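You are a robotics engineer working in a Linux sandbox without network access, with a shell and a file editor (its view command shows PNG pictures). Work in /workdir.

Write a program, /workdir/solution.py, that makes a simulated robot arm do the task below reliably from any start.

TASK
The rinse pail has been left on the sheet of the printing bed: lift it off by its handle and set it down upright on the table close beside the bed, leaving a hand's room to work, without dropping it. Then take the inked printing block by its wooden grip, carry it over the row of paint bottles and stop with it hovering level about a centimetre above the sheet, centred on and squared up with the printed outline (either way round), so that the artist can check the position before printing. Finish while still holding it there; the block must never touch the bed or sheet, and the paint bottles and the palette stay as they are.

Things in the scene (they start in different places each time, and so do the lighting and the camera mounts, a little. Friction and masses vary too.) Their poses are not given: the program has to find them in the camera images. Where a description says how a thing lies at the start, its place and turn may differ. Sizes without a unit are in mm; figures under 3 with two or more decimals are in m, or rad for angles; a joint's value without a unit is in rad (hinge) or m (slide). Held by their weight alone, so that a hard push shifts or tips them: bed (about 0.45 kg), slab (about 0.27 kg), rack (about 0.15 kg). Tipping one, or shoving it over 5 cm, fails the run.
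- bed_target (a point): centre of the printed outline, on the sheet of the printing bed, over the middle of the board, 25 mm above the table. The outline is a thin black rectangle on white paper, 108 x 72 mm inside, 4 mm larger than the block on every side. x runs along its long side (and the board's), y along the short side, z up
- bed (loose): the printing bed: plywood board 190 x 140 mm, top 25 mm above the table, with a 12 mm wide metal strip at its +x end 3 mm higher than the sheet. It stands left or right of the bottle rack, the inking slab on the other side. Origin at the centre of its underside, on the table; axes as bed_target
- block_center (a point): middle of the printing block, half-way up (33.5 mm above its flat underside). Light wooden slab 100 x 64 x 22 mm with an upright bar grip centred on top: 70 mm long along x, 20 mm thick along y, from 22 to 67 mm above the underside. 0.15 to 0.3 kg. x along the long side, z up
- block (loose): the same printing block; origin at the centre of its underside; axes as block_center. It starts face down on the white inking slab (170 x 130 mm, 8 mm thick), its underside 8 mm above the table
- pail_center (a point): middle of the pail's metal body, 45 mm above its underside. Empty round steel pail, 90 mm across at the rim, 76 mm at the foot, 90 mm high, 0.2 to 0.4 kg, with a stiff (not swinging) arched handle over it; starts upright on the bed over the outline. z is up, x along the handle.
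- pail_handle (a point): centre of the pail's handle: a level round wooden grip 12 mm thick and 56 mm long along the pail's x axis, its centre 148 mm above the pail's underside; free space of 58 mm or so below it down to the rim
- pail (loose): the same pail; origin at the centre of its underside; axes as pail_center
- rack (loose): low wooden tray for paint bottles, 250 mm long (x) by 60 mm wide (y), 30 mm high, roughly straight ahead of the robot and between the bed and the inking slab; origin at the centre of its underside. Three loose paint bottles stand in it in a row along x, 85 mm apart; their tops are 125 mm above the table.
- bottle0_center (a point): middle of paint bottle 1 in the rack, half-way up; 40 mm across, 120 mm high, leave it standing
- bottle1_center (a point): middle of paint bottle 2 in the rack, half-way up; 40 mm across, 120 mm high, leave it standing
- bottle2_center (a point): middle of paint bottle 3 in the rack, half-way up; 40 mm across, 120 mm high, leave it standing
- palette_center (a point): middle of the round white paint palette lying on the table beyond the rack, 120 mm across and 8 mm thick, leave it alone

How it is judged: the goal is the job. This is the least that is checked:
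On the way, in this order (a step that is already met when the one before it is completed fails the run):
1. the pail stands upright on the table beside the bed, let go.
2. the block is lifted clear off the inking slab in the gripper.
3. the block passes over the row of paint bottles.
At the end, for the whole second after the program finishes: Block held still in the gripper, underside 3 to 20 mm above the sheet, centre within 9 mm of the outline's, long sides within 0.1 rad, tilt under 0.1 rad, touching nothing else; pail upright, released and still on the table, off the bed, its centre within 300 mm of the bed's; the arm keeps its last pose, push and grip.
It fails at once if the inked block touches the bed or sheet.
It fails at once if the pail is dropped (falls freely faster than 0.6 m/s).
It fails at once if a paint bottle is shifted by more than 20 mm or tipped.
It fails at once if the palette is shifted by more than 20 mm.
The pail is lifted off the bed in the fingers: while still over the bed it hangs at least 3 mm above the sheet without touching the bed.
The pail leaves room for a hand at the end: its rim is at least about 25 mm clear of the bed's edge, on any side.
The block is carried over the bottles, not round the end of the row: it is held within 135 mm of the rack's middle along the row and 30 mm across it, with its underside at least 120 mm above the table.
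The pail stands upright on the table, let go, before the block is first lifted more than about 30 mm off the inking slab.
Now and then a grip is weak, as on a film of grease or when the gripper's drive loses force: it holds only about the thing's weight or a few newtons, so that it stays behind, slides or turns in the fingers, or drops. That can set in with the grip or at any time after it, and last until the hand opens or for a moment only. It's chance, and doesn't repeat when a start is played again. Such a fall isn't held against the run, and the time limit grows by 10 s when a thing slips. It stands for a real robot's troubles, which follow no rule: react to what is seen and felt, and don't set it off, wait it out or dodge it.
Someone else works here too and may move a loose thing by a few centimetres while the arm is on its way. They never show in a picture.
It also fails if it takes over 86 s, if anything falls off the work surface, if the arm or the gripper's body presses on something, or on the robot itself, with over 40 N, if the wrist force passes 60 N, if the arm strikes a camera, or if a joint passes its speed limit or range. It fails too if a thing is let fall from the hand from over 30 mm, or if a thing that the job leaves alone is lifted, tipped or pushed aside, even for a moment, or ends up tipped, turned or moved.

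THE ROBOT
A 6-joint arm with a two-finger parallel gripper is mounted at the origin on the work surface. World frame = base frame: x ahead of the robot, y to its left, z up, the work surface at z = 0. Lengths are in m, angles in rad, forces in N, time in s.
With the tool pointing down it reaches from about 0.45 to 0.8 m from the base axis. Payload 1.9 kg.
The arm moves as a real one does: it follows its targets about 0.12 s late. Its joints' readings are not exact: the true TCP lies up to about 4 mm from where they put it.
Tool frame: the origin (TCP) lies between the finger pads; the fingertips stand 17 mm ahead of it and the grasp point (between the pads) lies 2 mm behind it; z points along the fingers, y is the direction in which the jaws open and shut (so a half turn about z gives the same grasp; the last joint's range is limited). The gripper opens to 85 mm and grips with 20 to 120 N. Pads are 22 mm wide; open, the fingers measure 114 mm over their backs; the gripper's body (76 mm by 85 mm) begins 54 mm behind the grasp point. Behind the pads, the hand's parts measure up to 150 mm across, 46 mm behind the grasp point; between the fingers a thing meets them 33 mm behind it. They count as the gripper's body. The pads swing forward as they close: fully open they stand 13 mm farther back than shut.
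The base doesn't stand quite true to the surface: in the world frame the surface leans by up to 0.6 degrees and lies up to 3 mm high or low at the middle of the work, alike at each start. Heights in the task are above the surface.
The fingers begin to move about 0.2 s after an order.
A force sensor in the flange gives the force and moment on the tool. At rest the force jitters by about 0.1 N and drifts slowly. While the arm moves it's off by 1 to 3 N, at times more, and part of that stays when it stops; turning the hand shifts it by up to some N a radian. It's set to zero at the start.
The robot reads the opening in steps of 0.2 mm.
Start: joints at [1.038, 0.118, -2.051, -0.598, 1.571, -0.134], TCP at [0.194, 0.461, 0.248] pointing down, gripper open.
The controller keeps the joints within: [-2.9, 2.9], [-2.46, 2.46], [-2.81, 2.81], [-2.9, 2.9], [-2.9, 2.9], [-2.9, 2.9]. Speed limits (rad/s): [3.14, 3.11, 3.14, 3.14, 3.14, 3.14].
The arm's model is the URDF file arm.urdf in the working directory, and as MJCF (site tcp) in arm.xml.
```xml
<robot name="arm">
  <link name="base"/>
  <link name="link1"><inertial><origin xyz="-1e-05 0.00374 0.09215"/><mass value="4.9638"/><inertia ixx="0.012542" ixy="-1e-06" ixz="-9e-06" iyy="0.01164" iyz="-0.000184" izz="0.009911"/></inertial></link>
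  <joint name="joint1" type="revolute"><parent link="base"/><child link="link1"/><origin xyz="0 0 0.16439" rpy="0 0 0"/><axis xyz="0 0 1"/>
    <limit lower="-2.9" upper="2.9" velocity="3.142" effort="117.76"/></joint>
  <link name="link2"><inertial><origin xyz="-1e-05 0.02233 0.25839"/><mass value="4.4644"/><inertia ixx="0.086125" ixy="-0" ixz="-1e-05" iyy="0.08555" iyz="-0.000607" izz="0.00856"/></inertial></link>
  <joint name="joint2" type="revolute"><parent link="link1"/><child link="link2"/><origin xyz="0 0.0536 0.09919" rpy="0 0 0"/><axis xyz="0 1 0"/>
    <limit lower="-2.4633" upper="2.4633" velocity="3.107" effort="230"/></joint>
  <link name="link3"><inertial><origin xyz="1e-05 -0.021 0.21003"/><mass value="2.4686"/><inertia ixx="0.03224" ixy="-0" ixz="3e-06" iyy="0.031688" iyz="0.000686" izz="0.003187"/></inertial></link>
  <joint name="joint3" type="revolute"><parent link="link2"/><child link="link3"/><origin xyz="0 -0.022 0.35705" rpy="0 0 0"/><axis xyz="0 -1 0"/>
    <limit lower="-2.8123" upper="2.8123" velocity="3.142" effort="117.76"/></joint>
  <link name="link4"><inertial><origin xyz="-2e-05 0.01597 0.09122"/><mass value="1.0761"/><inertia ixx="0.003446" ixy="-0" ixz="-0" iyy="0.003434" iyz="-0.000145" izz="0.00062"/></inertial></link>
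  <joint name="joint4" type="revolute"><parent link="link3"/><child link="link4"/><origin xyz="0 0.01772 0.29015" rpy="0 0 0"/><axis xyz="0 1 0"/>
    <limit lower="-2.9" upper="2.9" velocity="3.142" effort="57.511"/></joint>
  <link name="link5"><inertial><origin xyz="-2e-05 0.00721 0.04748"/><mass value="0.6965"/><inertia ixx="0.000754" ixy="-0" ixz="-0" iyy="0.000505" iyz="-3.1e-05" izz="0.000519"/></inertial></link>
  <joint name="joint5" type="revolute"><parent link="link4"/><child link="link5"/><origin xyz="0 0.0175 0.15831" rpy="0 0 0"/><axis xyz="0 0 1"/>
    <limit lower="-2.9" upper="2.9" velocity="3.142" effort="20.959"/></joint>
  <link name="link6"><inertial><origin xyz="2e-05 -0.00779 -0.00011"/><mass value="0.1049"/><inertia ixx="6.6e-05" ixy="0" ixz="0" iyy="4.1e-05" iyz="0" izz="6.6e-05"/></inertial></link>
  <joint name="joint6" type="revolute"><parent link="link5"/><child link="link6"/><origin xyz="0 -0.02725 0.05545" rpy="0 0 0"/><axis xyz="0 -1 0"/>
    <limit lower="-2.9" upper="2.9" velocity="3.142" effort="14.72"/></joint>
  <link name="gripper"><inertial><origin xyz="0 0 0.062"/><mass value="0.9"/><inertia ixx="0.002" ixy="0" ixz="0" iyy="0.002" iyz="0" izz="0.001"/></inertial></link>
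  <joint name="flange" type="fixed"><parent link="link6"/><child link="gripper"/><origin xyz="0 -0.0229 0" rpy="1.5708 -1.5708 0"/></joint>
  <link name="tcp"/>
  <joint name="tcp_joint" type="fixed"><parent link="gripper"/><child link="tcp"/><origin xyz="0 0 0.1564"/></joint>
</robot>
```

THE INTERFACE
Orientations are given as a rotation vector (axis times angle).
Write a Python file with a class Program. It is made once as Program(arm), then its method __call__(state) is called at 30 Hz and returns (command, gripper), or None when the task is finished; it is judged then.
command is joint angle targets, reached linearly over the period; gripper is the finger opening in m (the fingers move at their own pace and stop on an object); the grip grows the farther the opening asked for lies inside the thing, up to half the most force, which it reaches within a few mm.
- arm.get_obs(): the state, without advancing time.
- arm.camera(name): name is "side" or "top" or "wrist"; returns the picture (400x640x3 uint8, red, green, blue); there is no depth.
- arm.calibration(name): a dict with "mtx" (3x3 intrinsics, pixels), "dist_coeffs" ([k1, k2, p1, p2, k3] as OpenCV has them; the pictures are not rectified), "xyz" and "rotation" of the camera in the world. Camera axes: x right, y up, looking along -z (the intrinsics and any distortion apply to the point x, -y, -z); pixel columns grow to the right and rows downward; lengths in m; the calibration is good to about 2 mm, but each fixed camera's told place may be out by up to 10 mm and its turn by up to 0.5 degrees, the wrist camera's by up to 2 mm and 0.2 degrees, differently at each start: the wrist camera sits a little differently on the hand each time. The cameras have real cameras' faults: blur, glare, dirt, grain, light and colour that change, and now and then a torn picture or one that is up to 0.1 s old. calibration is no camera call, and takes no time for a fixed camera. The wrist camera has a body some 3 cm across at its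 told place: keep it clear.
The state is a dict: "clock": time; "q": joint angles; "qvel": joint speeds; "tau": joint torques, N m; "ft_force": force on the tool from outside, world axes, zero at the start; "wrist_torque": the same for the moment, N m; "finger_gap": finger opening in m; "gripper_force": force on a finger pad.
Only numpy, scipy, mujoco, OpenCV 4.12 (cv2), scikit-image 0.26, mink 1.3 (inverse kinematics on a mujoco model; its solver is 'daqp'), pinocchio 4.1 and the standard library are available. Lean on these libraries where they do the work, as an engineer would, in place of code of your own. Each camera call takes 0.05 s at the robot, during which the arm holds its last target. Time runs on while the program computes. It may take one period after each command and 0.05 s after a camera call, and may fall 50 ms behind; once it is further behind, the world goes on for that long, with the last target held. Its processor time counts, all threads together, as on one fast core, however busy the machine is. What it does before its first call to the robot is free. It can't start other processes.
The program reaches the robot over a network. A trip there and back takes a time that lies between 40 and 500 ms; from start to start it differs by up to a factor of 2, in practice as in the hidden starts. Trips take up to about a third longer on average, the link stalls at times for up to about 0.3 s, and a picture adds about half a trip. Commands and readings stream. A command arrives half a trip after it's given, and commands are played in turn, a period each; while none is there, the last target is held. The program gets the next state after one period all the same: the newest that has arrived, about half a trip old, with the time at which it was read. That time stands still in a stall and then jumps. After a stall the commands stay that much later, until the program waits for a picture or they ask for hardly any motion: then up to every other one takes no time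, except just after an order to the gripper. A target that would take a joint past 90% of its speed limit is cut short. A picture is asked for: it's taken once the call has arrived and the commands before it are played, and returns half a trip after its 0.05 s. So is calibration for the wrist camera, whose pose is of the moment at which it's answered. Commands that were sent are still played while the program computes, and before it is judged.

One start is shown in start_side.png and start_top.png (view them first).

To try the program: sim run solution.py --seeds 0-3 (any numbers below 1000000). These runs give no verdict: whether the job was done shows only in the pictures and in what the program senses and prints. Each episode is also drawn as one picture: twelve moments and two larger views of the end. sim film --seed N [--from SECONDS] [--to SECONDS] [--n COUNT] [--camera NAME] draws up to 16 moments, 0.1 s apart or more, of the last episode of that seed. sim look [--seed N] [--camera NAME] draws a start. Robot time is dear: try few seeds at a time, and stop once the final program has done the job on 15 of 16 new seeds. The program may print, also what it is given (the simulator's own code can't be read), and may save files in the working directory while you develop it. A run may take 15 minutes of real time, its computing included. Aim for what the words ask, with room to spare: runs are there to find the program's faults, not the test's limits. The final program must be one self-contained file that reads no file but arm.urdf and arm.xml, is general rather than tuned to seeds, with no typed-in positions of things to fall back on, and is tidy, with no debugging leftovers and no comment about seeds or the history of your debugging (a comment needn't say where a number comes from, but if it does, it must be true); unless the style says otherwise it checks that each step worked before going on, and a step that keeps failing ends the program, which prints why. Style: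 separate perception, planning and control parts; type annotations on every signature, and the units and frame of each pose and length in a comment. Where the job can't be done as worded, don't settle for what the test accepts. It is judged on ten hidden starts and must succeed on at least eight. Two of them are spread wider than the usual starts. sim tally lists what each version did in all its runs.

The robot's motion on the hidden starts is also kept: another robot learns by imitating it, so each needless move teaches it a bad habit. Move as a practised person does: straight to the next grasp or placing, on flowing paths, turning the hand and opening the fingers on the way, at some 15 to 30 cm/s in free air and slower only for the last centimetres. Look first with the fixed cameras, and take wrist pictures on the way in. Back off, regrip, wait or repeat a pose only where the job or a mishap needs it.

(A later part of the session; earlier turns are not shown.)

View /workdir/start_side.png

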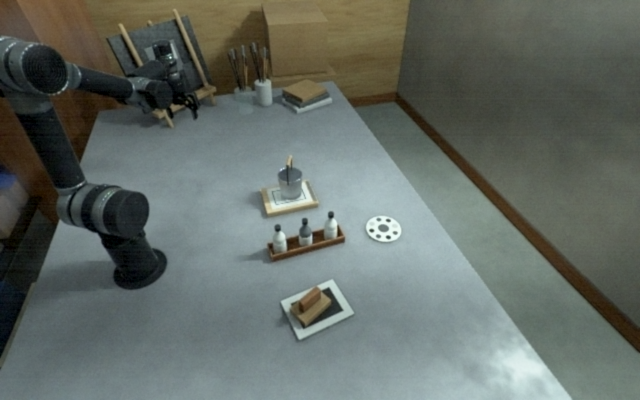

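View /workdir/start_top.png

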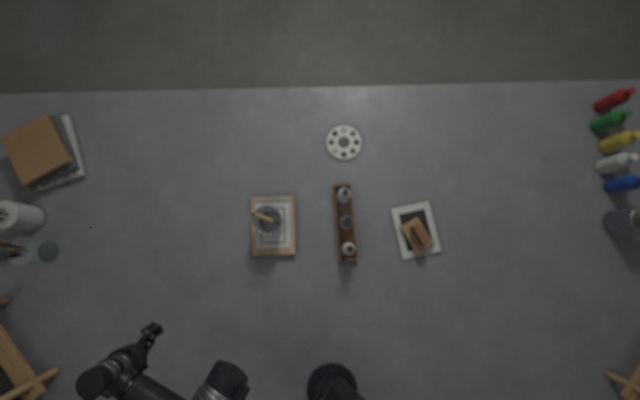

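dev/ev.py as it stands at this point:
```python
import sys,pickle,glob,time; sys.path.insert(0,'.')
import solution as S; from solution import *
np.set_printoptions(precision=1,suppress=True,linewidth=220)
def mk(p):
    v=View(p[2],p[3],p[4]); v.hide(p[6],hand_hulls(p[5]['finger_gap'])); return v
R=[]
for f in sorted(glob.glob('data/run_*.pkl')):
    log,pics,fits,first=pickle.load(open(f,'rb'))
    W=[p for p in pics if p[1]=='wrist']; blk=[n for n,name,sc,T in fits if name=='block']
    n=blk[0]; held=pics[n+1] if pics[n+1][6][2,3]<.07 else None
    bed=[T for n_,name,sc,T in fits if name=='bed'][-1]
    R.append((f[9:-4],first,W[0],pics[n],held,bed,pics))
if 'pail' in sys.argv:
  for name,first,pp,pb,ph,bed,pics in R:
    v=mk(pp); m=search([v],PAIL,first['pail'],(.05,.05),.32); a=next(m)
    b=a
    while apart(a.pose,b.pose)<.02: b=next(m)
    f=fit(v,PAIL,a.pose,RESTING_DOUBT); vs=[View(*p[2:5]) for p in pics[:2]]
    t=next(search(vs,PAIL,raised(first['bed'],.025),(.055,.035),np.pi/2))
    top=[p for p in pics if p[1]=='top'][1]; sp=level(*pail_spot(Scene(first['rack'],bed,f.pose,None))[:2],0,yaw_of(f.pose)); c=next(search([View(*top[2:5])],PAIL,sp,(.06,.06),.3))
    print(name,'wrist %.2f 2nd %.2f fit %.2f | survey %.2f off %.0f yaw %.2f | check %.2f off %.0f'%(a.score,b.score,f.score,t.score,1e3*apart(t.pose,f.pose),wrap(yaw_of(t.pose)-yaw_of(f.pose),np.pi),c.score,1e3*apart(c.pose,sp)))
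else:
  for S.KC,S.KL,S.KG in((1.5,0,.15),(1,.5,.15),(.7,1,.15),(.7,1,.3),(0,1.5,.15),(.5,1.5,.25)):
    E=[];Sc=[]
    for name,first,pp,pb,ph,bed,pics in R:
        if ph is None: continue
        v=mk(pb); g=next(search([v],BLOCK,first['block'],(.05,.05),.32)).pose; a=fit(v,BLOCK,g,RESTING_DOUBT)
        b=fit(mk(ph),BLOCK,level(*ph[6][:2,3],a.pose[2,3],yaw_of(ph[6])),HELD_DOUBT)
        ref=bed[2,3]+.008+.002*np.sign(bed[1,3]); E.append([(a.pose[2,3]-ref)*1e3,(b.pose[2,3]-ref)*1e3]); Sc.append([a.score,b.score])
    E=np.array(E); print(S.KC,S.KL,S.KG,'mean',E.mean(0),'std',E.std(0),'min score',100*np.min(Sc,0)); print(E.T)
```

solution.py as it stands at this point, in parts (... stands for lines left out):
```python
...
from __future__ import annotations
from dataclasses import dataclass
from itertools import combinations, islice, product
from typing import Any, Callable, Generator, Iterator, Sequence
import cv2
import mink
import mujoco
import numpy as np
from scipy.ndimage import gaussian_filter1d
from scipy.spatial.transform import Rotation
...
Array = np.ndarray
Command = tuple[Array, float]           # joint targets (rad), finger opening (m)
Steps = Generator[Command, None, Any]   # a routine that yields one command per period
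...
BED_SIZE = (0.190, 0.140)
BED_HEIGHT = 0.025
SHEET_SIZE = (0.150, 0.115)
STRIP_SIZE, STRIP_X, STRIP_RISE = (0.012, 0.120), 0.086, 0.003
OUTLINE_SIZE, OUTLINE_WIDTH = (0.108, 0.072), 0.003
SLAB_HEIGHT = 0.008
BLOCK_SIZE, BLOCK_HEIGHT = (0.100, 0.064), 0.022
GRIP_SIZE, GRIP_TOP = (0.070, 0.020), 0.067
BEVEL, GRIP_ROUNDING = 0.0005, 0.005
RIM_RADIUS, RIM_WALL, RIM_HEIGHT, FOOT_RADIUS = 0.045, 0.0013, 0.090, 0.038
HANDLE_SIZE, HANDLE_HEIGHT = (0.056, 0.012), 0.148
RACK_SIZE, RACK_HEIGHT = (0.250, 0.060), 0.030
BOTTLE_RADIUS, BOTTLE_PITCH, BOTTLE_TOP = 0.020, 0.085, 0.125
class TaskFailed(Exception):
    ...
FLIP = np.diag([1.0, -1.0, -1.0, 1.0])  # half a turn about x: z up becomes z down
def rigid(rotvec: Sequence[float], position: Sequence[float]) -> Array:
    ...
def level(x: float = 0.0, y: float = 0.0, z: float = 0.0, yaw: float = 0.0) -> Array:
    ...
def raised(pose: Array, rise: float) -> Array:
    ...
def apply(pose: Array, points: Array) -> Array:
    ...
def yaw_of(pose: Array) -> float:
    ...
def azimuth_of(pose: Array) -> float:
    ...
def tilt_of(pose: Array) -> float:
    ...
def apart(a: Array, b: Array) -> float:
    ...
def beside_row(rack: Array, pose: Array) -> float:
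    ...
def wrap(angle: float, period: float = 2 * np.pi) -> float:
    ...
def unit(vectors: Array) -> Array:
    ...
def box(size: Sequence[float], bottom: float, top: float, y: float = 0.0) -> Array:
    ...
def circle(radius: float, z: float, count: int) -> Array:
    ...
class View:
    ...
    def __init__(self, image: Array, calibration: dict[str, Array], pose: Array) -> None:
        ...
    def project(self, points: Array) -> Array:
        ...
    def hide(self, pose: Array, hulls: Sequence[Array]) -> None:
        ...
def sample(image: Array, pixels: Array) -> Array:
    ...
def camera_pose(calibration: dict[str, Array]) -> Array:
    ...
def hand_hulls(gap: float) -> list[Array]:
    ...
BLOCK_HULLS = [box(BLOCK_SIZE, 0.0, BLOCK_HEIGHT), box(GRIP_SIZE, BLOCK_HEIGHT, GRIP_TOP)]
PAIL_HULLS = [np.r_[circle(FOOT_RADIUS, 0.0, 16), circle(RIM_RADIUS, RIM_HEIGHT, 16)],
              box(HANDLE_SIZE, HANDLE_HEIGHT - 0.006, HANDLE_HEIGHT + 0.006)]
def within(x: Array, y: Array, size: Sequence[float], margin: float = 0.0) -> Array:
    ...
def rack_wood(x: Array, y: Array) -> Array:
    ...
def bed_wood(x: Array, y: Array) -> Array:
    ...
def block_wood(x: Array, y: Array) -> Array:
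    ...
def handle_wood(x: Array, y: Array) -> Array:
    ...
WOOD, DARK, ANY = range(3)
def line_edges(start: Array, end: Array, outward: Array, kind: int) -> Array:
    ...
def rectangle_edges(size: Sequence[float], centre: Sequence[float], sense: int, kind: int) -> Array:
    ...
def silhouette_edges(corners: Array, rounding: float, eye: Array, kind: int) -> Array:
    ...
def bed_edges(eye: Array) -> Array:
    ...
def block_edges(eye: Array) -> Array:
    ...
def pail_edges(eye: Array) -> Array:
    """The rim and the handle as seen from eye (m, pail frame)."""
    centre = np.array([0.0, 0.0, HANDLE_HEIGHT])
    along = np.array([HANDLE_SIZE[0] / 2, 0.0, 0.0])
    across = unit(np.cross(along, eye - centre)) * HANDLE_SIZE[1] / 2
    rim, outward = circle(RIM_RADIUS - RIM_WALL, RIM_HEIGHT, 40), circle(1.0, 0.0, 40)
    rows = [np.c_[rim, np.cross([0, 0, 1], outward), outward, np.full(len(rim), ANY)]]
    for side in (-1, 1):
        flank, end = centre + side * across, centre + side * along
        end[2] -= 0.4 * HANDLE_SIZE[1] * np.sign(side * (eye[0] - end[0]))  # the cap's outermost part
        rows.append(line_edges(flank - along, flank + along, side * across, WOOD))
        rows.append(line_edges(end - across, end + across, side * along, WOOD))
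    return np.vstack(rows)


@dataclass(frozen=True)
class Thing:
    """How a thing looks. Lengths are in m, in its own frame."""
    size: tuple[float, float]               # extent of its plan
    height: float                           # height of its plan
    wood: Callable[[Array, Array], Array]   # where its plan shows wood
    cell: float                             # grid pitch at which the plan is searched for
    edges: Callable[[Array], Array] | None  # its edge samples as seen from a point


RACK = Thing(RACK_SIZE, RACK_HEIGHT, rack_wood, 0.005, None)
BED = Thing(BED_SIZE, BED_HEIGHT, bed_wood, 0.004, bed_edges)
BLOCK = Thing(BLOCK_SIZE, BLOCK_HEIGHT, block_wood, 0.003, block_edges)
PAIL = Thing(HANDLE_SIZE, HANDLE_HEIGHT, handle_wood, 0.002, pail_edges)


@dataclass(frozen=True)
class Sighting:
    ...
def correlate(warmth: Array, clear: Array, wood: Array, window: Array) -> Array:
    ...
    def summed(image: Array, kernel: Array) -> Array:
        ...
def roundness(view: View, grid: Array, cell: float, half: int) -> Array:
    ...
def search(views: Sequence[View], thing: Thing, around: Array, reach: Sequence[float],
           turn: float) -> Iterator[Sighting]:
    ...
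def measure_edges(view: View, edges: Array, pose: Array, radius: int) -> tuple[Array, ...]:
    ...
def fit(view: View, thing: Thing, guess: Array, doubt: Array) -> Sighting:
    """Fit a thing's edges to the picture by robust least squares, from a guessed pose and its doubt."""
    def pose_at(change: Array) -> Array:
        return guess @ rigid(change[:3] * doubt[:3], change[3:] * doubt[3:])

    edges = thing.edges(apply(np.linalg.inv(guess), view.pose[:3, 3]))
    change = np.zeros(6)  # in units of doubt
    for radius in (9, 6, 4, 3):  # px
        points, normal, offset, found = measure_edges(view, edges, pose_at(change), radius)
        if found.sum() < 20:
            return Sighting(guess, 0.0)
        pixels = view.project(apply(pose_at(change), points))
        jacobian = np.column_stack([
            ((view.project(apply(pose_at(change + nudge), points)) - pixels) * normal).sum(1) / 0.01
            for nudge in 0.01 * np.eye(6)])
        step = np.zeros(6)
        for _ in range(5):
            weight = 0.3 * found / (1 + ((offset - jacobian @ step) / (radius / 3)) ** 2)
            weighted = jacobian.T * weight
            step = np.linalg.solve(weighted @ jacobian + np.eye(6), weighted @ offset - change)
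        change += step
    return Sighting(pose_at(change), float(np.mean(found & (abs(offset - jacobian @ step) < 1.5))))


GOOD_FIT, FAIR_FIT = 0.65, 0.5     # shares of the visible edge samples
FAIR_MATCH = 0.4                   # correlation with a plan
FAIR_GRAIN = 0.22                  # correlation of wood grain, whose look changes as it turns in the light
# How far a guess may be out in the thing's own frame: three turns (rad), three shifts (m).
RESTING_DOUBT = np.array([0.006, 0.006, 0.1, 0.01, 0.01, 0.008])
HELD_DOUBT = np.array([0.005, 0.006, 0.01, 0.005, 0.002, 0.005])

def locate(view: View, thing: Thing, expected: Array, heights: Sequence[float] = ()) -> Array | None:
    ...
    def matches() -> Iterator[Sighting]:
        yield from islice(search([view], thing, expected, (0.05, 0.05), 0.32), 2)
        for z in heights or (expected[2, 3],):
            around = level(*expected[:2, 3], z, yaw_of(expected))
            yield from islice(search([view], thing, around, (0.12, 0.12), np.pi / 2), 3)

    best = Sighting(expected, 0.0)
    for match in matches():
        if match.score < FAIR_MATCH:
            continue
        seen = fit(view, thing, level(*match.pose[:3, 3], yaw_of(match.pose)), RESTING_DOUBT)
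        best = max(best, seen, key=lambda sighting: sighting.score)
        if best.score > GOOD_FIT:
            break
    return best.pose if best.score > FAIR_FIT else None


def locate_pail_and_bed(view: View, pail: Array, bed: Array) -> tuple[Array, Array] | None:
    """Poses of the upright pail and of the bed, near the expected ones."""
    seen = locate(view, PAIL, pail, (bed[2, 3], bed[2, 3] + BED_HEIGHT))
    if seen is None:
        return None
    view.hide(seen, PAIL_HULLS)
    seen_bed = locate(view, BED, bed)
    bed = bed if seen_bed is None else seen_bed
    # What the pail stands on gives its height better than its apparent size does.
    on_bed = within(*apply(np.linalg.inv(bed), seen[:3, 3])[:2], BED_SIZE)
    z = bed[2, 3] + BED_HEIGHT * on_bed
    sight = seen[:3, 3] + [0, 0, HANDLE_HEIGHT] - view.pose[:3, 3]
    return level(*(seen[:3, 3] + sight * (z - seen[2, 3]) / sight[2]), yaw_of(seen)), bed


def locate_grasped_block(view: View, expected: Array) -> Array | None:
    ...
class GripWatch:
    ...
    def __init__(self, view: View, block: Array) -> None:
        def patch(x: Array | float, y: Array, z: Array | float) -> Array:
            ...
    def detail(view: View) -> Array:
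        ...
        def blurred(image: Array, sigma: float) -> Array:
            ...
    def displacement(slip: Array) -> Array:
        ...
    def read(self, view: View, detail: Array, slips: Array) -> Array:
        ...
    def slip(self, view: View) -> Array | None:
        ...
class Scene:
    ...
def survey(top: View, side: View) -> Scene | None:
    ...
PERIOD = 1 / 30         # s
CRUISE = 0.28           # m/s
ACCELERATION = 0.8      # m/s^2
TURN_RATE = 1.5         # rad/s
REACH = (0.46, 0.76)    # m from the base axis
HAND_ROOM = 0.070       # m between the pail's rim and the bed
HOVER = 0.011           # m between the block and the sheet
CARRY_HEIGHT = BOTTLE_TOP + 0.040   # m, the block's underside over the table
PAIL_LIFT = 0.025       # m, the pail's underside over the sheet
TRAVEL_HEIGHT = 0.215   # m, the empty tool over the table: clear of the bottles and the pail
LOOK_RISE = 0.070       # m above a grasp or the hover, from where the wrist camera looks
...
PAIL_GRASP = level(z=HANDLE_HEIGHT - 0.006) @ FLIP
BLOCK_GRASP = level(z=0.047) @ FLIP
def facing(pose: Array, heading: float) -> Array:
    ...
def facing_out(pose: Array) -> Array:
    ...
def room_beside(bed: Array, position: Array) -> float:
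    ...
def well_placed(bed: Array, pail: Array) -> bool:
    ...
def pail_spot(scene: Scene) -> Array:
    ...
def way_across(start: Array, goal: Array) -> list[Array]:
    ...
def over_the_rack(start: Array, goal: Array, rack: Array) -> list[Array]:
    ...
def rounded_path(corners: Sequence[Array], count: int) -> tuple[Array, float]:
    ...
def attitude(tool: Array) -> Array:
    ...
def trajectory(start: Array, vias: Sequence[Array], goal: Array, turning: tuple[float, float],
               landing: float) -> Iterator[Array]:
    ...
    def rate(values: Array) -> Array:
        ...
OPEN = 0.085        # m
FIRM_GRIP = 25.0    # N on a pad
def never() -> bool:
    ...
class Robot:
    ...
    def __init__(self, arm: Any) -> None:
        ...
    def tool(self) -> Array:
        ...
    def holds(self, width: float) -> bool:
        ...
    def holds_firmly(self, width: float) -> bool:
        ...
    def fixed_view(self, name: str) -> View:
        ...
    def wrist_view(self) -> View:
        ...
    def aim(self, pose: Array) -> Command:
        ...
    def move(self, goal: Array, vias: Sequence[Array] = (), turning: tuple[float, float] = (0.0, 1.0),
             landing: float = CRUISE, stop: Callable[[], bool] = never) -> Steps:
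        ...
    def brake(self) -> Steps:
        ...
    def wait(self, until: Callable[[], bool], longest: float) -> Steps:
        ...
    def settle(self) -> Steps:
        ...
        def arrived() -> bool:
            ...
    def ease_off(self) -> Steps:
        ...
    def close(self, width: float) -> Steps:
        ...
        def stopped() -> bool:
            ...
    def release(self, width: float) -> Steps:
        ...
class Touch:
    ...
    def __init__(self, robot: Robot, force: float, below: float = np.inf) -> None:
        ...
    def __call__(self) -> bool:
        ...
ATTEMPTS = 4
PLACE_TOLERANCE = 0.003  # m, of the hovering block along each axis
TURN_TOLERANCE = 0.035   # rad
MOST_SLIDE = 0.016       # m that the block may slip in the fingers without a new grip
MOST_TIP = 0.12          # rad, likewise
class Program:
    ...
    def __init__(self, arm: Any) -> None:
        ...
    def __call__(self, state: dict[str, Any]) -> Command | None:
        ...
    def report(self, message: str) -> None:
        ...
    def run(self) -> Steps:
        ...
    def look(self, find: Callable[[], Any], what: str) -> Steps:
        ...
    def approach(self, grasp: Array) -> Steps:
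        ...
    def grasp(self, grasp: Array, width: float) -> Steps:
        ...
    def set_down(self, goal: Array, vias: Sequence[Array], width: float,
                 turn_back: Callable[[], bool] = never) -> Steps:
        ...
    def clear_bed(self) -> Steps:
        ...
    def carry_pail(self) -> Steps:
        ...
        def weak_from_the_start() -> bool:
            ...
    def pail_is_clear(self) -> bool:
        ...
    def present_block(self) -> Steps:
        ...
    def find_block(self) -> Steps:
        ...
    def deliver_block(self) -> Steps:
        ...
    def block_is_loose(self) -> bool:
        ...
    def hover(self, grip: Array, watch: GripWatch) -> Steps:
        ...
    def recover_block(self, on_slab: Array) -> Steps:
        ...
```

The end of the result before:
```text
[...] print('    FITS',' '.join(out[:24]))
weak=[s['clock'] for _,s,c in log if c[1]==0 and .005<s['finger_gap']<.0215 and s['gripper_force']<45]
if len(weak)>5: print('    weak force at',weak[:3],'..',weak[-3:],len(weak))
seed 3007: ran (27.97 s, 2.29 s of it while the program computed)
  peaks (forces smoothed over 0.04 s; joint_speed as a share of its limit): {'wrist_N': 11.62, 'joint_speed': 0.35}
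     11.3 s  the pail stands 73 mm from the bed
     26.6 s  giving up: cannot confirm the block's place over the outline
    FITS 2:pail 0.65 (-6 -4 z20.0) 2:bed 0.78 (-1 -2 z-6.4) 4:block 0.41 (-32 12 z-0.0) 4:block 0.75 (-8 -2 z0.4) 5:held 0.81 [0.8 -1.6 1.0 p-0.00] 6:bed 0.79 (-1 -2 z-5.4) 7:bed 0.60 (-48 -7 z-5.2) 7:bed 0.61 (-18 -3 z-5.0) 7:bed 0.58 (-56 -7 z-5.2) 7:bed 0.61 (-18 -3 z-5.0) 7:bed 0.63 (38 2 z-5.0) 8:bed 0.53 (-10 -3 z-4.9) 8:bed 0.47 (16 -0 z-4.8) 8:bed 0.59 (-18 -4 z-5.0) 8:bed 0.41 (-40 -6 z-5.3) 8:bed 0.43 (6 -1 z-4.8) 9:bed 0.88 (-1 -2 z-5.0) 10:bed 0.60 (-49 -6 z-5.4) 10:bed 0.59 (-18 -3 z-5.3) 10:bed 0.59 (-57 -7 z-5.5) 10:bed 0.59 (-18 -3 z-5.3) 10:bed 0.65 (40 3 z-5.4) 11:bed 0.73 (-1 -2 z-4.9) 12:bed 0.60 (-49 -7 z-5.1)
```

```bash
cd /workdir && cat > dev/q.py <<'E'
import sys,pickle; sys.path[:0]=['.']
from solution import *
T=[]
for sd,n in ((3007,6),(3007,7),(3002,7)):
    log,pics,fits,first=pickle.load(open(f'data/run_{sd}.pkl','rb')); p=pics[n]
    v=View(p[2],p[3],p[4]); v.hide(p[6],hand_hulls(p[5]['finger_gap'])); v.hide(p[6]@np.linalg.inv(BLOCK_GRASP),BLOCK_HULLS)
    w=np.clip(v.warmth*400+60,0,255).astype(np.uint8); w=cv2.cvtColor(w,cv2.COLOR_GRAY2BGR); w[v.clear<1,0]=255
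    T.append(np.hstack([p[2][...,::-1],w]))
cv2.imwrite('pics/q.png',np.vstack(T))
E
python dev/q.py
```

View /workdir/pics/q.png

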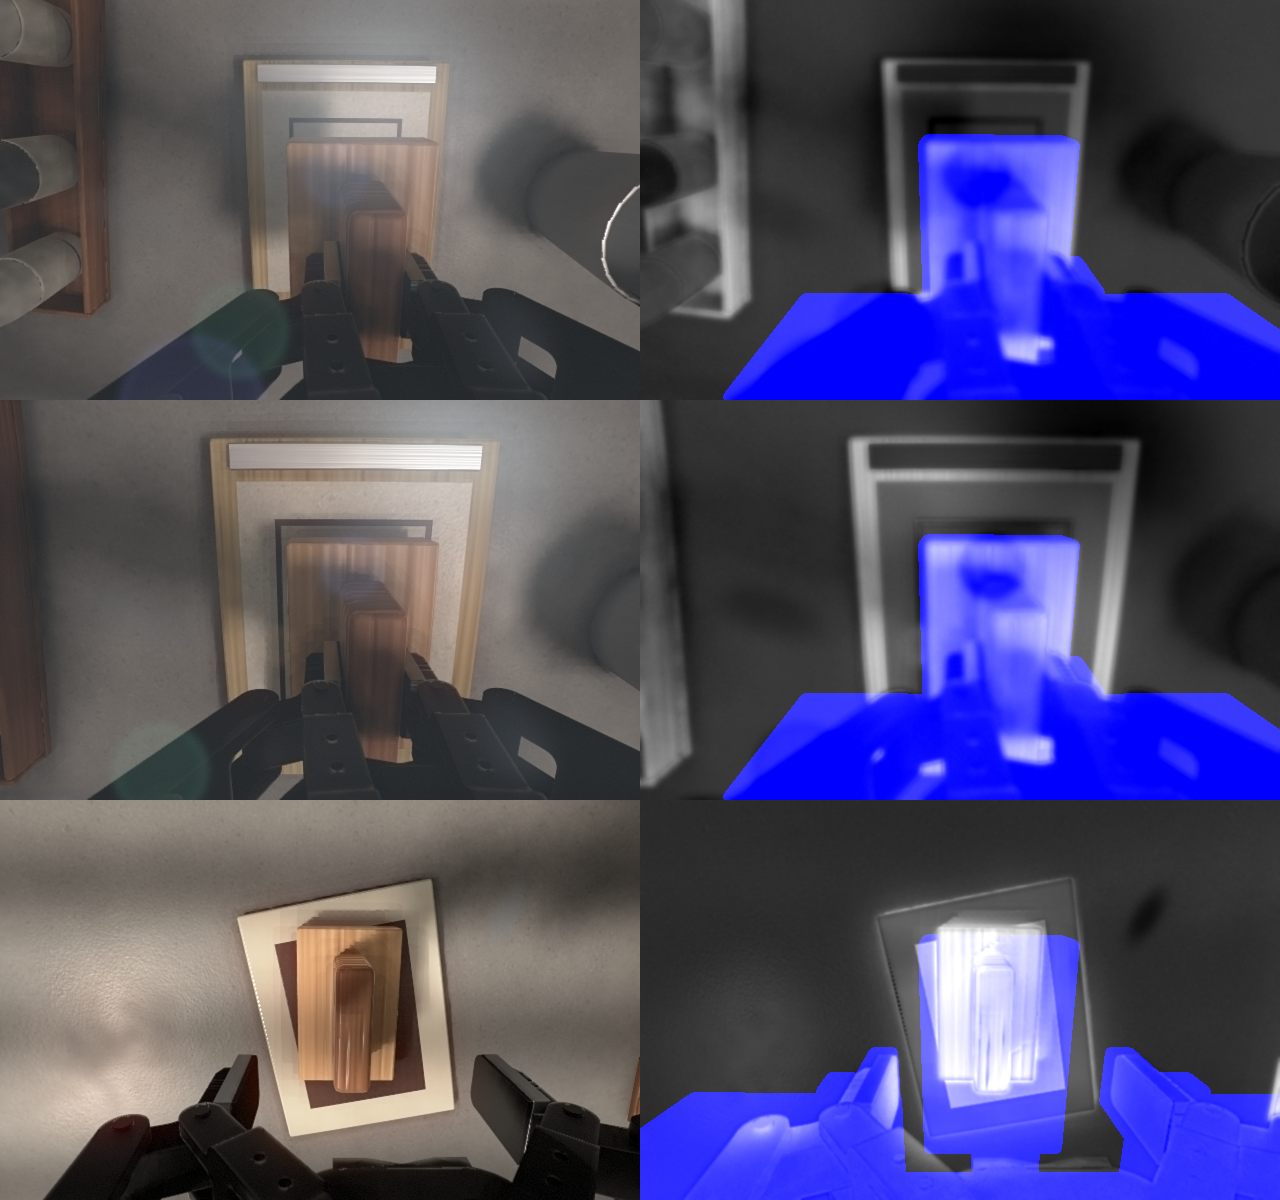

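```bash
cd /workdir && python - <<'E'
exec(open('dev/ed.py').read())
rep('''    return Sighting(pose_at(change), float(np.mean(found & (abs(offset - jacobian @ step) < 1.5))))''',
'''    # The score is a geometric mean over directions, so that a pose slid along its long edges does poorly.
    agreeing = normal[found & (abs(offset - jacobian @ step) < 1.5)]
    share = np.linalg.det(agreeing.T @ agreeing) / np.linalg.det(normal.T @ normal)
    return Sighting(pose_at(change), float(np.sqrt(abs(share))))''')
save()
E
cat > dev/bedev.py <<'E'
import sys,pickle,glob; sys.path[:0]=['.']
import solution as S
from solution import *
import base
cases=[]
for f in sorted(glob.glob('data/run_*.pkl')):
    d=pickle.load(open(f,'rb'))
    if len(d)<4: continue
    log,pics,fits,first=d; best={}
    for k,name,sc,P in fits:
        if sc>best.get((k,name),(0,))[0]: best[k,name]=(sc,P)
    truebed=max([v for (k,n),v in best.items() if n=='bed'],key=lambda v:v[0])[1]
    for (k,name),(sc,P) in best.items():
        p=pics[k]; gap=p[5]['finger_gap']
        v=View(p[2],p[3],p[4]); v.hide(p[6],hand_hulls(gap)); held=gap<.03
        if name=='bed':
            P=truebed
            if held: v.hide(p[6]@np.linalg.inv(BLOCK_GRASP),BLOCK_HULLS)
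            elif (k,'pail') in best: v.hide(best[k,'pail'][1],PAIL_HULLS)
        cases.append((f[9:-4],k,name+('H' if held else ''),v,P))
pickle.dump(cases,open('/tmp/cases.pkl','wb'))
TH=dict(bed=BED,pail=PAIL,block=BLOCK)
from collections import defaultdict
R=defaultdict(list)
for sd,k,name,v,P in cases:
    th=TH[name.rstrip('H')]; dbt=HELD_DOUBT if name=='blockH' else RESTING_DOUBT
    g=P if name=='blockH' else level(*P[:3,3],yaw_of(P))
    fl=[0];flo=[0]
    if name!='blockH':
      for dx in(-.04,-.018,-.009,.009,.018,.04):
        r=fit(v,th,g@level(x=dx),dbt)
        if apart(r.pose,P)>.004: fl.append(r.score); flo.append(base.fit(v,th,g@level(x=dx),dbt).score)
    R[name].append((fit(v,th,g,dbt).score,base.fit(v,th,g,dbt).score,max(fl),max(flo),sd,k))
for n,r in R.items():
    a=np.array([x[:4] for x in r]); print(n,len(r),'true new',np.sort(a[:,0])[:6].round(2),'old',np.sort(a[:,1])[:6].round(2),'false new',np.sort(a[:,2])[-4:].round(2),'old',np.sort(a[:,3])[-4:].round(2), [x[4:] for x in sorted(r)[:4]])
E
PYTHONPATH=dev python dev/bedev.py
```

```text
Traceback (most recent call last):
  File "/workdir/dev/bedev.py", line 2, in <module>
    import solution as S
  File "/workdir/solution.py", line 16, in <module>
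    import cv2
ModuleNotFoundError: No module named 'cv2'
```

```bash
cd /workdir && python dev/bedev.py
```

```text
pail 39 true new [0.38 0.54 0.58 0.58 0.6  0.62] old [0.4  0.54 0.57 0.57 0.61 0.62] false new [0.56 0.59 0.61 0.79] old [0.58 0.65 0.68 0.83] [('18', 5), ('18', 6), ('18', 4), ('18', 3)]
bed 35 true new [0.76 0.84 0.86 0.89 0.91 0.91] old [0.78 0.82 0.88 0.89 0.9  0.9 ] false new [0.6  0.62 0.63 0.87] old [0.65 0.68 0.68 0.88] [('3007', 2), ('11', 2), ('11', 3), ('3018', 2)]
block 38 true new [0.63 0.64 0.68 0.69 0.7  0.7 ] old [0.65 0.7  0.72 0.73 0.73 0.75] false new [0.54 0.56 0.62 0.72] old [0.68 0.69 0.75 0.75] [('9', 4), ('7', 9), ('10', 4), ('5', 4)]
blockH 41 true new [0.67 0.69 0.74 0.75 0.76 0.79] old [0.68 0.72 0.75 0.76 0.76 0.79] false new [0. 0. 0. 0.] old [0. 0. 0. 0.] [('12', 5), ('3002', 5), ('3', 5), ('9', 6)]
bedH 74 true new [0.66 0.7  0.77 0.78 0.78 0.79] old [0.68 0.71 0.77 0.78 0.79 0.79] false new [0.73 0.74 0.74 0.76] old [0.77 0.77 0.77 0.93] [('3007', 11), ('3007', 8), ('3002', 9), ('3007', 6)]
```

```bash
cd /workdir && cat > dev/b2.py <<'E'
import sys,pickle; sys.path[:0]=['.']
from solution import *
cases=pickle.load(open('/tmp/cases.pkl','rb'))
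TH=dict(bed=BED,pail=PAIL,block=BLOCK)
for sd,k,name,v,P in cases:
    if name=='blockH': continue
    th=TH[name.rstrip('H')]; g=level(*P[:3,3],yaw_of(P)); t=fit(v,th,g,RESTING_DOUBT); o=[]
    for dx in(-.04,-.018,-.009,.009,.018,.04):
        r=fit(v,th,g@level(x=dx),RESTING_DOUBT)
        if apart(r.pose,t.pose)>.004 and r.score>.55: o.append((dx,round(r.score,2),((r.pose-t.pose)[:3,3]*1e3).round().tolist()))
    if o: print(sd,k,name,round(t.score,2),o)
E
python dev/b2.py
```

```text
10 9 bedH 0.99 [(-0.04, 0.69, [-38.0, 8.0, -0.0])]
10 10 bedH 0.97 [(0.04, 0.64, [38.0, -8.0, 0.0])]
100 6 bedH 1.0 [(-0.04, 0.69, [-37.0, 11.0, -6.0])]
100 7 bedH 0.98 [(0.04, 0.76, [40.0, -11.0, 0.0])]
101 5 block 0.79 [(0.018, 0.56, [24.0, -1.0, 4.0])]
101 7 bedH 0.99 [(-0.04, 0.73, [-39.0, -2.0, -1.0])]
101 8 bedH 0.89 [(-0.04, 0.63, [-39.0, -2.0, 0.0]), (0.018, 0.7, [18.0, 1.0, 0.0]), (0.04, 0.55, [38.0, 2.0, 0.0])]
102 6 bedH 0.96 [(-0.04, 0.69, [-39.0, 4.0, -0.0])]
102 7 bedH 0.9 [(0.04, 0.57, [36.0, -4.0, -0.0])]
103 6 bedH 0.99 [(-0.04, 0.69, [-38.0, -8.0, -6.0])]
103 7 bedH 0.93 [(0.04, 0.58, [37.0, 8.0, 0.0])]
104 6 bedH 1.0 [(-0.04, 0.72, [-38.0, 8.0, -0.0])]
104 7 bedH 0.88 [(0.04, 0.56, [37.0, -8.0, 0.0])]
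105 2 bed 1.0 [(-0.018, 0.63, [-17.0, -0.0, 0.0]), (-0.009, 0.55, [-17.0, -0.0, 0.0])]
105 7 bedH 0.98 [(-0.018, 0.66, [-17.0, -0.0, -0.0]), (0.04, 0.56, [38.0, 1.0, -0.0])]
12 6 bedH 0.98 [(-0.04, 0.7, [-38.0, 7.0, -0.0])]
12 7 bedH 0.89 [(0.04, 0.59, [37.0, -7.0, -0.0])]
13 2 pail 0.78 [(-0.009, 0.61, [-4.0, 2.0, -8.0])]
13 6 bedH 1.0 [(-0.04, 0.7, [-38.0, 5.0, -0.0])]
13 7 bedH 0.89 [(0.04, 0.57, [38.0, -5.0, 0.0])]
14 6 bedH 0.96 [(-0.04, 0.69, [-38.0, -8.0, -3.0]), (-0.018, 0.64, [-16.0, -4.0, -1.0])]
14 7 bedH 0.93 [(-0.018, 0.65, [-16.0, -4.0, -0.0])]
15 4 block 0.95 [(0.018, 0.62, [16.0, -1.0, -1.0])]
15 8 bedH 1.0 [(-0.04, 0.71, [-37.0, 10.0, -0.0]), (-0.018, 0.62, [-16.0, 4.0, -0.0])]
15 9 bedH 0.97 [(-0.04, 0.69, [-38.0, 10.0, -0.0]), (-0.018, 0.56, [-16.0, 4.0, -0.0]), (0.04, 0.57, [37.0, -10.0, 0.0])]
16 7 bedH 0.89 [(0.04, 0.6, [36.0, -3.0, 0.0])]
17 6 bedH 1.0 [(-0.04, 0.73, [-39.0, 3.0, -0.0])]
17 7 bedH 0.96 [(-0.04, 0.68, [-39.0, 3.0, -0.0]), (0.04, 0.68, [41.0, -3.0, 0.0])]
19 4 block 0.75 [(0.009, 0.72, [15.0, 0.0, -1.0]), (0.018, 0.63, [14.0, 0.0, -1.0])]
19 6 bedH 0.93 [(-0.04, 0.64, [-38.0, 10.0, -0.0])]
19 7 bedH 0.9 [(-0.018, 0.63, [-17.0, 4.0, 0.0]), (0.04, 0.57, [37.0, -10.0, 0.0])]
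2000 6 bedH 0.94 [(-0.04, 0.6, [-39.0, -0.0, -0.0])]
2000 7 bedH 0.97 [(-0.04, 0.6, [-39.0, -0.0, -0.0])]
2000 8 bedH 0.88 [(0.04, 0.61, [38.0, 0.0, 0.0])]
2003 6 bedH 1.0 [(-0.04, 0.74, [-37.0, -12.0, -0.0])]
2003 7 bedH 0.93 [(-0.018, 0.68, [-16.0, -5.0, -0.0]), (0.04, 0.61, [36.0, 11.0, -0.0])]
2006 2 pail 0.62 [(0.018, 0.56, [0.0, -25.0, -19.0])]
2006 6 bedH 0.97 [(-0.04, 0.7, [-39.0, 3.0, -1.0]), (-0.018, 0.62, [-16.0, 1.0, -1.0])]
2006 7 bedH 0.87 [(0.04, 0.56, [36.0, -3.0, 0.0])]
2009 10 bedH 1.0 [(-0.04, 0.69, [-39.0, 2.0, -1.0]), (-0.018, 0.59, [-17.0, 1.0, -0.0])]
2009 11 bedH 1.0 [(-0.018, 0.69, [-17.0, 1.0, -0.0]), (0.04, 0.56, [38.0, -1.0, -0.0])]
3 6 bedH 0.99 [(-0.04, 0.71, [-39.0, -2.0, -0.0]), (-0.018, 0.68, [-17.0, -1.0, -0.0])]
3 7 bedH 0.94 [(-0.018, 0.62, [-17.0, -1.0, -0.0]), (0.04, 0.67, [41.0, 2.0, 0.0])]
3002 10 bedH 0.84 [(0.04, 0.57, [38.0, -2.0, -0.0])]
3007 7 bedH 0.79 [(0.04, 0.55, [38.0, 4.0, 0.0])]
3007 9 bedH 0.85 [(0.018, 0.62, [17.0, 2.0, 0.0])]
3007 13 bedH 0.99 [(-0.018, 0.59, [-17.0, -2.0, -0.0]), (0.009, 0.61, [10.0, 1.0, -0.0])]
3008 6 bedH 1.0 [(-0.04, 0.73, [-38.0, -6.0, -0.0])]
3008 7 bedH 0.89 [(-0.04, 0.56, [-39.0, -6.0, -0.0]), (0.04, 0.57, [39.0, 7.0, 0.0])]
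3018 6 bedH 0.94 [(-0.04, 0.73, [-39.0, 1.0, -0.0]), (-0.018, 0.6, [-17.0, 0.0, -0.0])]
3018 7 bedH 0.83 [(-0.018, 0.61, [-17.0, 1.0, -2.0])]
3018 8 bedH 0.86 [(-0.018, 0.61, [-17.0, 0.0, -1.0]), (0.04, 0.55, [38.0, -1.0, -0.0])]
3034 6 bedH 0.99 [(-0.04, 0.69, [-38.0, -5.0, -0.0])]
3045 2 bed 1.0 [(-0.018, 0.55, [-16.0, 4.0, -0.0])]
3045 6 bedH 0.95 [(-0.04, 0.71, [-38.0, 8.0, -0.0])]
3045 7 bedH 0.9 [(0.04, 0.56, [37.0, -8.0, -0.0])]
4 6 bedH 0.95 [(-0.04, 0.69, [-38.0, 9.0, -0.0])]
4 7 bedH 0.87 [(-0.04, 0.59, [-38.0, 9.0, -0.0])]
5 2 bed 0.99 [(0.04, 0.62, [41.0, -5.0, 0.0])]
5 5 bedH 0.95 [(-0.04, 0.7, [-38.0, 5.0, -0.0])]
5 6 bedH 0.87 [(0.04, 0.74, [41.0, -5.0, 0.0])]
6 6 bedH 0.98 [(-0.018, 0.63, [-17.0, 1.0, 0.0])]
6 7 bedH 0.99 [(-0.018, 0.61, [-17.0, 1.0, -0.0])]
7 2 bed 1.0 [(-0.018, 0.6, [-17.0, 3.0, -1.0])]
7 6 bedH 1.0 [(-0.018, 0.69, [-17.0, 3.0, -0.0])]
7 11 bedH 0.99 [(-0.018, 0.68, [-17.0, 3.0, -1.0])]
7 12 bedH 0.98 [(-0.018, 0.63, [-17.0, 3.0, -0.0]), (0.04, 0.58, [41.0, -6.0, -0.0])]
8 2 pail 0.77 [(0.009, 0.59, [4.0, -2.0, 2.0])]
8 6 bedH 0.98 [(-0.018, 0.61, [-17.0, -3.0, -0.0])]
8 7 bedH 0.92 [(0.04, 0.58, [37.0, 7.0, 0.0])]
9 5 bedH 0.92 [(-0.04, 0.7, [-38.0, -7.0, -0.0])]
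9 6 bedH 0.85 [(0.04, 0.69, [40.0, 7.0, 0.0])]
```

```bash
cd /workdir && python - <<'E'
exec(open('dev/ed.py').read())
rep('''        yield from islice(search([view], thing, expected, (0.05, 0.05), 0.32), 2)
''','''        near = next(search([view], thing, expected, (0.05, 0.05), 0.32))
        yield near
        if thing is BED:  # with one end hidden, its plan also matches when slid along its length
            abreast = apply(np.linalg.inv(near.pose), expected[:3, 3])[0]
            for slide in sorted(0.008 * np.arange(-6, 7), key=abs):
                yield Sighting(near.pose @ level(x=abreast + slide), near.score)
''')
rep("if best.score > GOOD_FIT:","if best.score > thing.sure_fit:")
rep("GOOD_FIT, FAIR_FIT = 0.65, 0.5     # shares of the visible edge samples","FAIR_FIT = 0.5                     # share of the visible edge samples")
rep('''    edges: Callable[[Array], Array] | None  # its edge samples as seen from a point
''','''    edges: Callable[[Array], Array] | None  # its edge samples as seen from a point
    sure_fit: float = 0.65                  # share of those that ends the hunt for a better fit
''')
rep("0.004, bed_edges)","0.004, bed_edges, 0.8)  # its parallel lines mimic each other")
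save()
E
cat > dev/b3.py <<'E'
import sys,pickle,time; sys.path[:0]=['.']
from solution import *
cases=pickle.load(open('/tmp/cases.pkl','rb')); rng=np.random.default_rng(0)
TH=dict(bed=BED,pail=PAIL,block=BLOCK); n=0; bad=0; tt=[]
for sd,k,name,v,P in cases:
    if name=='blockH': continue
    th=TH[name.rstrip('H')]
    for r in (0,.015,.035,.045):
        a=rng.uniform(0,6.3); g=level(*(P[:3,3]+[r*np.cos(a),r*np.sin(a),0]),yaw_of(P)+rng.normal()*r*3)
        t=time.process_time(); L=locate(v,th,g); tt.append(time.process_time()-t); n+=1
        if L is None or apart(L,P)>.004: bad+=1; print(sd,k,name,r,None if L is None else ((L-P)[:3,3]*1e3).round())
print(n,bad,np.percentile(tt,[50,90,100]))
E
python dev/b3.py; grep -n GOOD_FIT solution.py;  awk 'length>120' solution.py
```

```text
11 3 bed 0 [ 5.  1. -2.]
11 3 bed 0.015 [ 5.  1. -2.]
11 3 bed 0.035 [ 5.  1. -2.]
11 3 bed 0.045 [ 5.  1. -2.]
18 3 pail 0 None
18 3 pail 0.035 None
18 4 pail 0 None
18 4 pail 0.045 None
18 5 pail 0 [ -4. -12.  15.]
18 5 pail 0.015 None
18 5 pail 0.035 None
18 5 pail 0.045 None
3007 4 block 0 None
3007 4 block 0.015 None
3007 4 block 0.035 None
3018 2 pail 0.035 [-38.  13. -10.]
3018 2 pail 0.045 [-39.  13. -11.]
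5 2 pail 0.015 [ -4.  -0. -10.]
5 2 pail 0.035 [ -4.  -0. -10.]
744 19 [0.03420159 0.09843345 0.32287346]
```

```bash
cd /workdir && cat > dev/b4.py <<'E'
import sys,pickle,time; sys.path[:0]=['.']
from solution import *
cases=pickle.load(open('/tmp/cases.pkl','rb'))
TH=dict(bed=BED,pail=PAIL,block=BLOCK); T=[]
for sd,k,name,v,P in cases:
    if (sd,k,name) not in (('3007',4,'block'),('3018',2,'pail')): continue
    th=TH[name]; g=level(*P[:3,3],yaw_of(P))
    for reach,turn in((.05,.32),(.12,np.pi/2)):
      for m in islice(search([v],th,g,(reach,reach),turn),4):
        f=fit(v,th,m.pose,RESTING_DOUBT); print(sd,reach,round(m.score,2),((m.pose-P)[:3,3]*1e3).round(),round(yaw_of(m.pose)-yaw_of(P),2),round(f.score,2),((f.pose-P)[:3,3]*1e3).round())
    w=np.clip(v.warmth*400+60,0,255).astype(np.uint8); w=cv2.cvtColor(w,cv2.COLOR_GRAY2BGR)
    T.append(np.hstack([np.clip(v.colour[...,::-1],0,255).astype(np.uint8),w]))
cv2.imwrite('pics/q.png',np.vstack(T))
E
python dev/b4.py
```

View /workdir/pics/q.png

```text
3007 0.05 0.6 [-29.  16.   0.] 0.0 0.2 [-26.  14.  -0.]
3007 0.05 0.54 [-34. -12.   0.] 0.0 0.16 [-45.  -8. -17.]
3007 0.05 0.53 [-5.  3.  0.] 0.0 0.75 [-0.  0. -0.]
3007 0.05 0.47 [-14. -13.   0.] -0.32 0.08 [-14. -10.   3.]
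3007 0.12 0.6 [-23.  -4.   0.] -0.72 0.13 [-21.  -9.  -0.]
3007 0.12 0.59 [-31.  18.   0.] 0.0 0.2 [-26.  14.  -0.]
3007 0.12 0.51 [-40.   2.   0.] 0.8 0.05 [-43.   2.   0.]
3007 0.12 0.51 [0. 0. 0.] 0.0 0.74 [-0.  0. -0.]
3018 0.05 0.69 [0. 0. 0.] 0.08 0.62 [0. 0. 1.]
3018 0.05 0.45 [8. 9. 0.] 0.08 0.31 [8. 9. 4.]
3018 0.05 0.39 [ -7. -10.   0.] 0.08 0.58 [-3. -4. -3.]
3018 0.05 0.39 [17. 17.  0.] 0.08 0.28 [ 20.  18. -10.]
3018 0.12 0.69 [0. 0. 0.] 0.08 0.62 [0. 0. 1.]
3018 0.12 0.55 [-36.  12.   0.] 0.72 0.61 [-38.  13. -10.]
3018 0.12 0.52 [-35.  39.   0.] 0.72 0.54 [-39.  36. -13.]
3018 0.12 0.45 [8. 9. 0.] 0.08 0.31 [8. 9. 4.]
```

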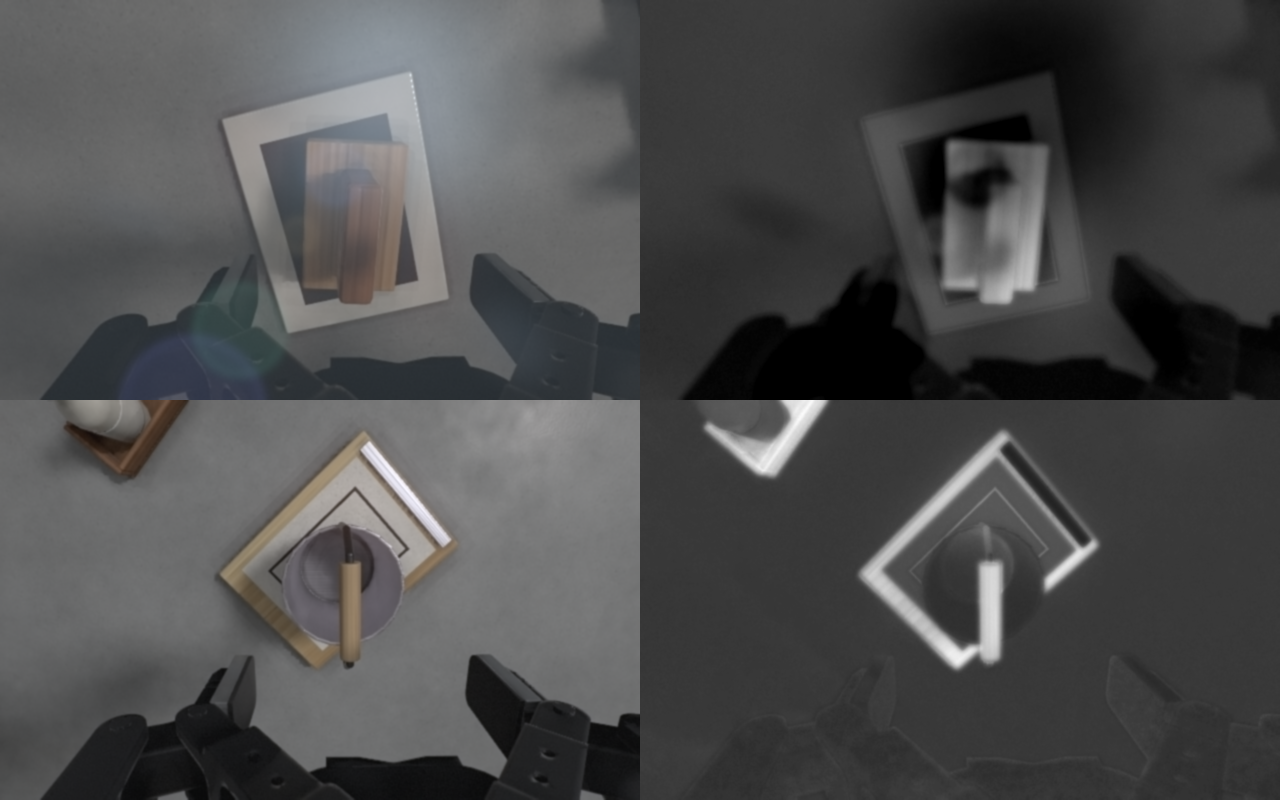

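```bash
cd /workdir && python - <<'E'
exec(open('dev/ed.py').read())
between('''        near = next(search([view], thing, expected''','''def locate_pail_and_bed''','''        nearby = search([view], thing, expected, (0.05, 0.05), 0.32)
        yield (first := next(nearby))
        if thing is BED:  # with one end hidden, its plan also matches when slid along its length
            abreast = apply(np.linalg.inv(first.pose), expected[:3, 3])[0]
            for slide in sorted(0.008 * np.arange(-6, 7), key=abs):
                yield Sighting(first.pose @ level(x=abreast + slide), first.score)
        yield from islice(nearby, 3)
        for z in heights or (expected[2, 3],):
            around = level(*expected[:2, 3], z, yaw_of(expected))
            yield from islice(search([view], thing, around, (0.12, 0.12), np.pi / 2), 5)

    best, best_merit = None, 0.0
    for match in matches():
        if match.score < FAIR_MATCH:
            continue
        seen = fit(view, thing, level(*match.pose[:3, 3], yaw_of(match.pose)), RESTING_DOUBT)
        merit = seen.score + match.score / 2
        if seen.score > FAIR_FIT and merit > best_merit:
            best, best_merit = seen.pose, merit
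            if seen.score > thing.sure_fit:
                break
    return best


''')
save()
E
python dev/b3.py; cat dev/sv.py | head -30
```

```text
11 3 bed 0 [ 5.  1. -2.]
11 3 bed 0.015 [ 5.  1. -2.]
11 3 bed 0.035 [ 5.  1. -2.]
11 3 bed 0.045 [ 5.  1. -2.]
18 3 pail 0 None
18 3 pail 0.035 None
18 4 pail 0 None
18 4 pail 0.045 None
18 5 pail 0 [ -4. -12.  15.]
18 5 pail 0.015 None
18 5 pail 0.035 None
18 5 pail 0.045 None
5 2 pail 0.015 [ -4.  -0. -10.]
5 2 pail 0.035 [ -4.  -0. -10.]
744 14 [0.03242597 0.07114387 0.34283598]
import sys,pickle,glob; sys.path.insert(0,'.')
from solution import *
import solution as S
_s=S.search
def sr(*a):
    g=_s(*a); r=next(g); print(' %.2f(%.0f %.0f %.2f)'%(r.score,*r.pose[:2,3]*1e3,yaw_of(r.pose)),end=''); yield r
S.search=sr
for f in sorted(glob.glob('data/s[0-9]*.pkl')):
    x=pickle.load(open(f,'rb')); print(f[5:-4],end=''); V=[View(*x[c],camera_pose(x[c][1])) for c in('top','side')]; survey(*V); print()
    if '3007' in f:
        cv2.imwrite('pics/z.png',np.vstack([np.hstack([cv2.resize(i[100:340,200:480],None,fx=3,fy=3) for i in(x[c][0][...,::-1],np.dstack([np.clip(60+300*v.warmth,0,255).astype(np.uint8)]*3))]) for c,v in zip(('top','side'),V)]))
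```

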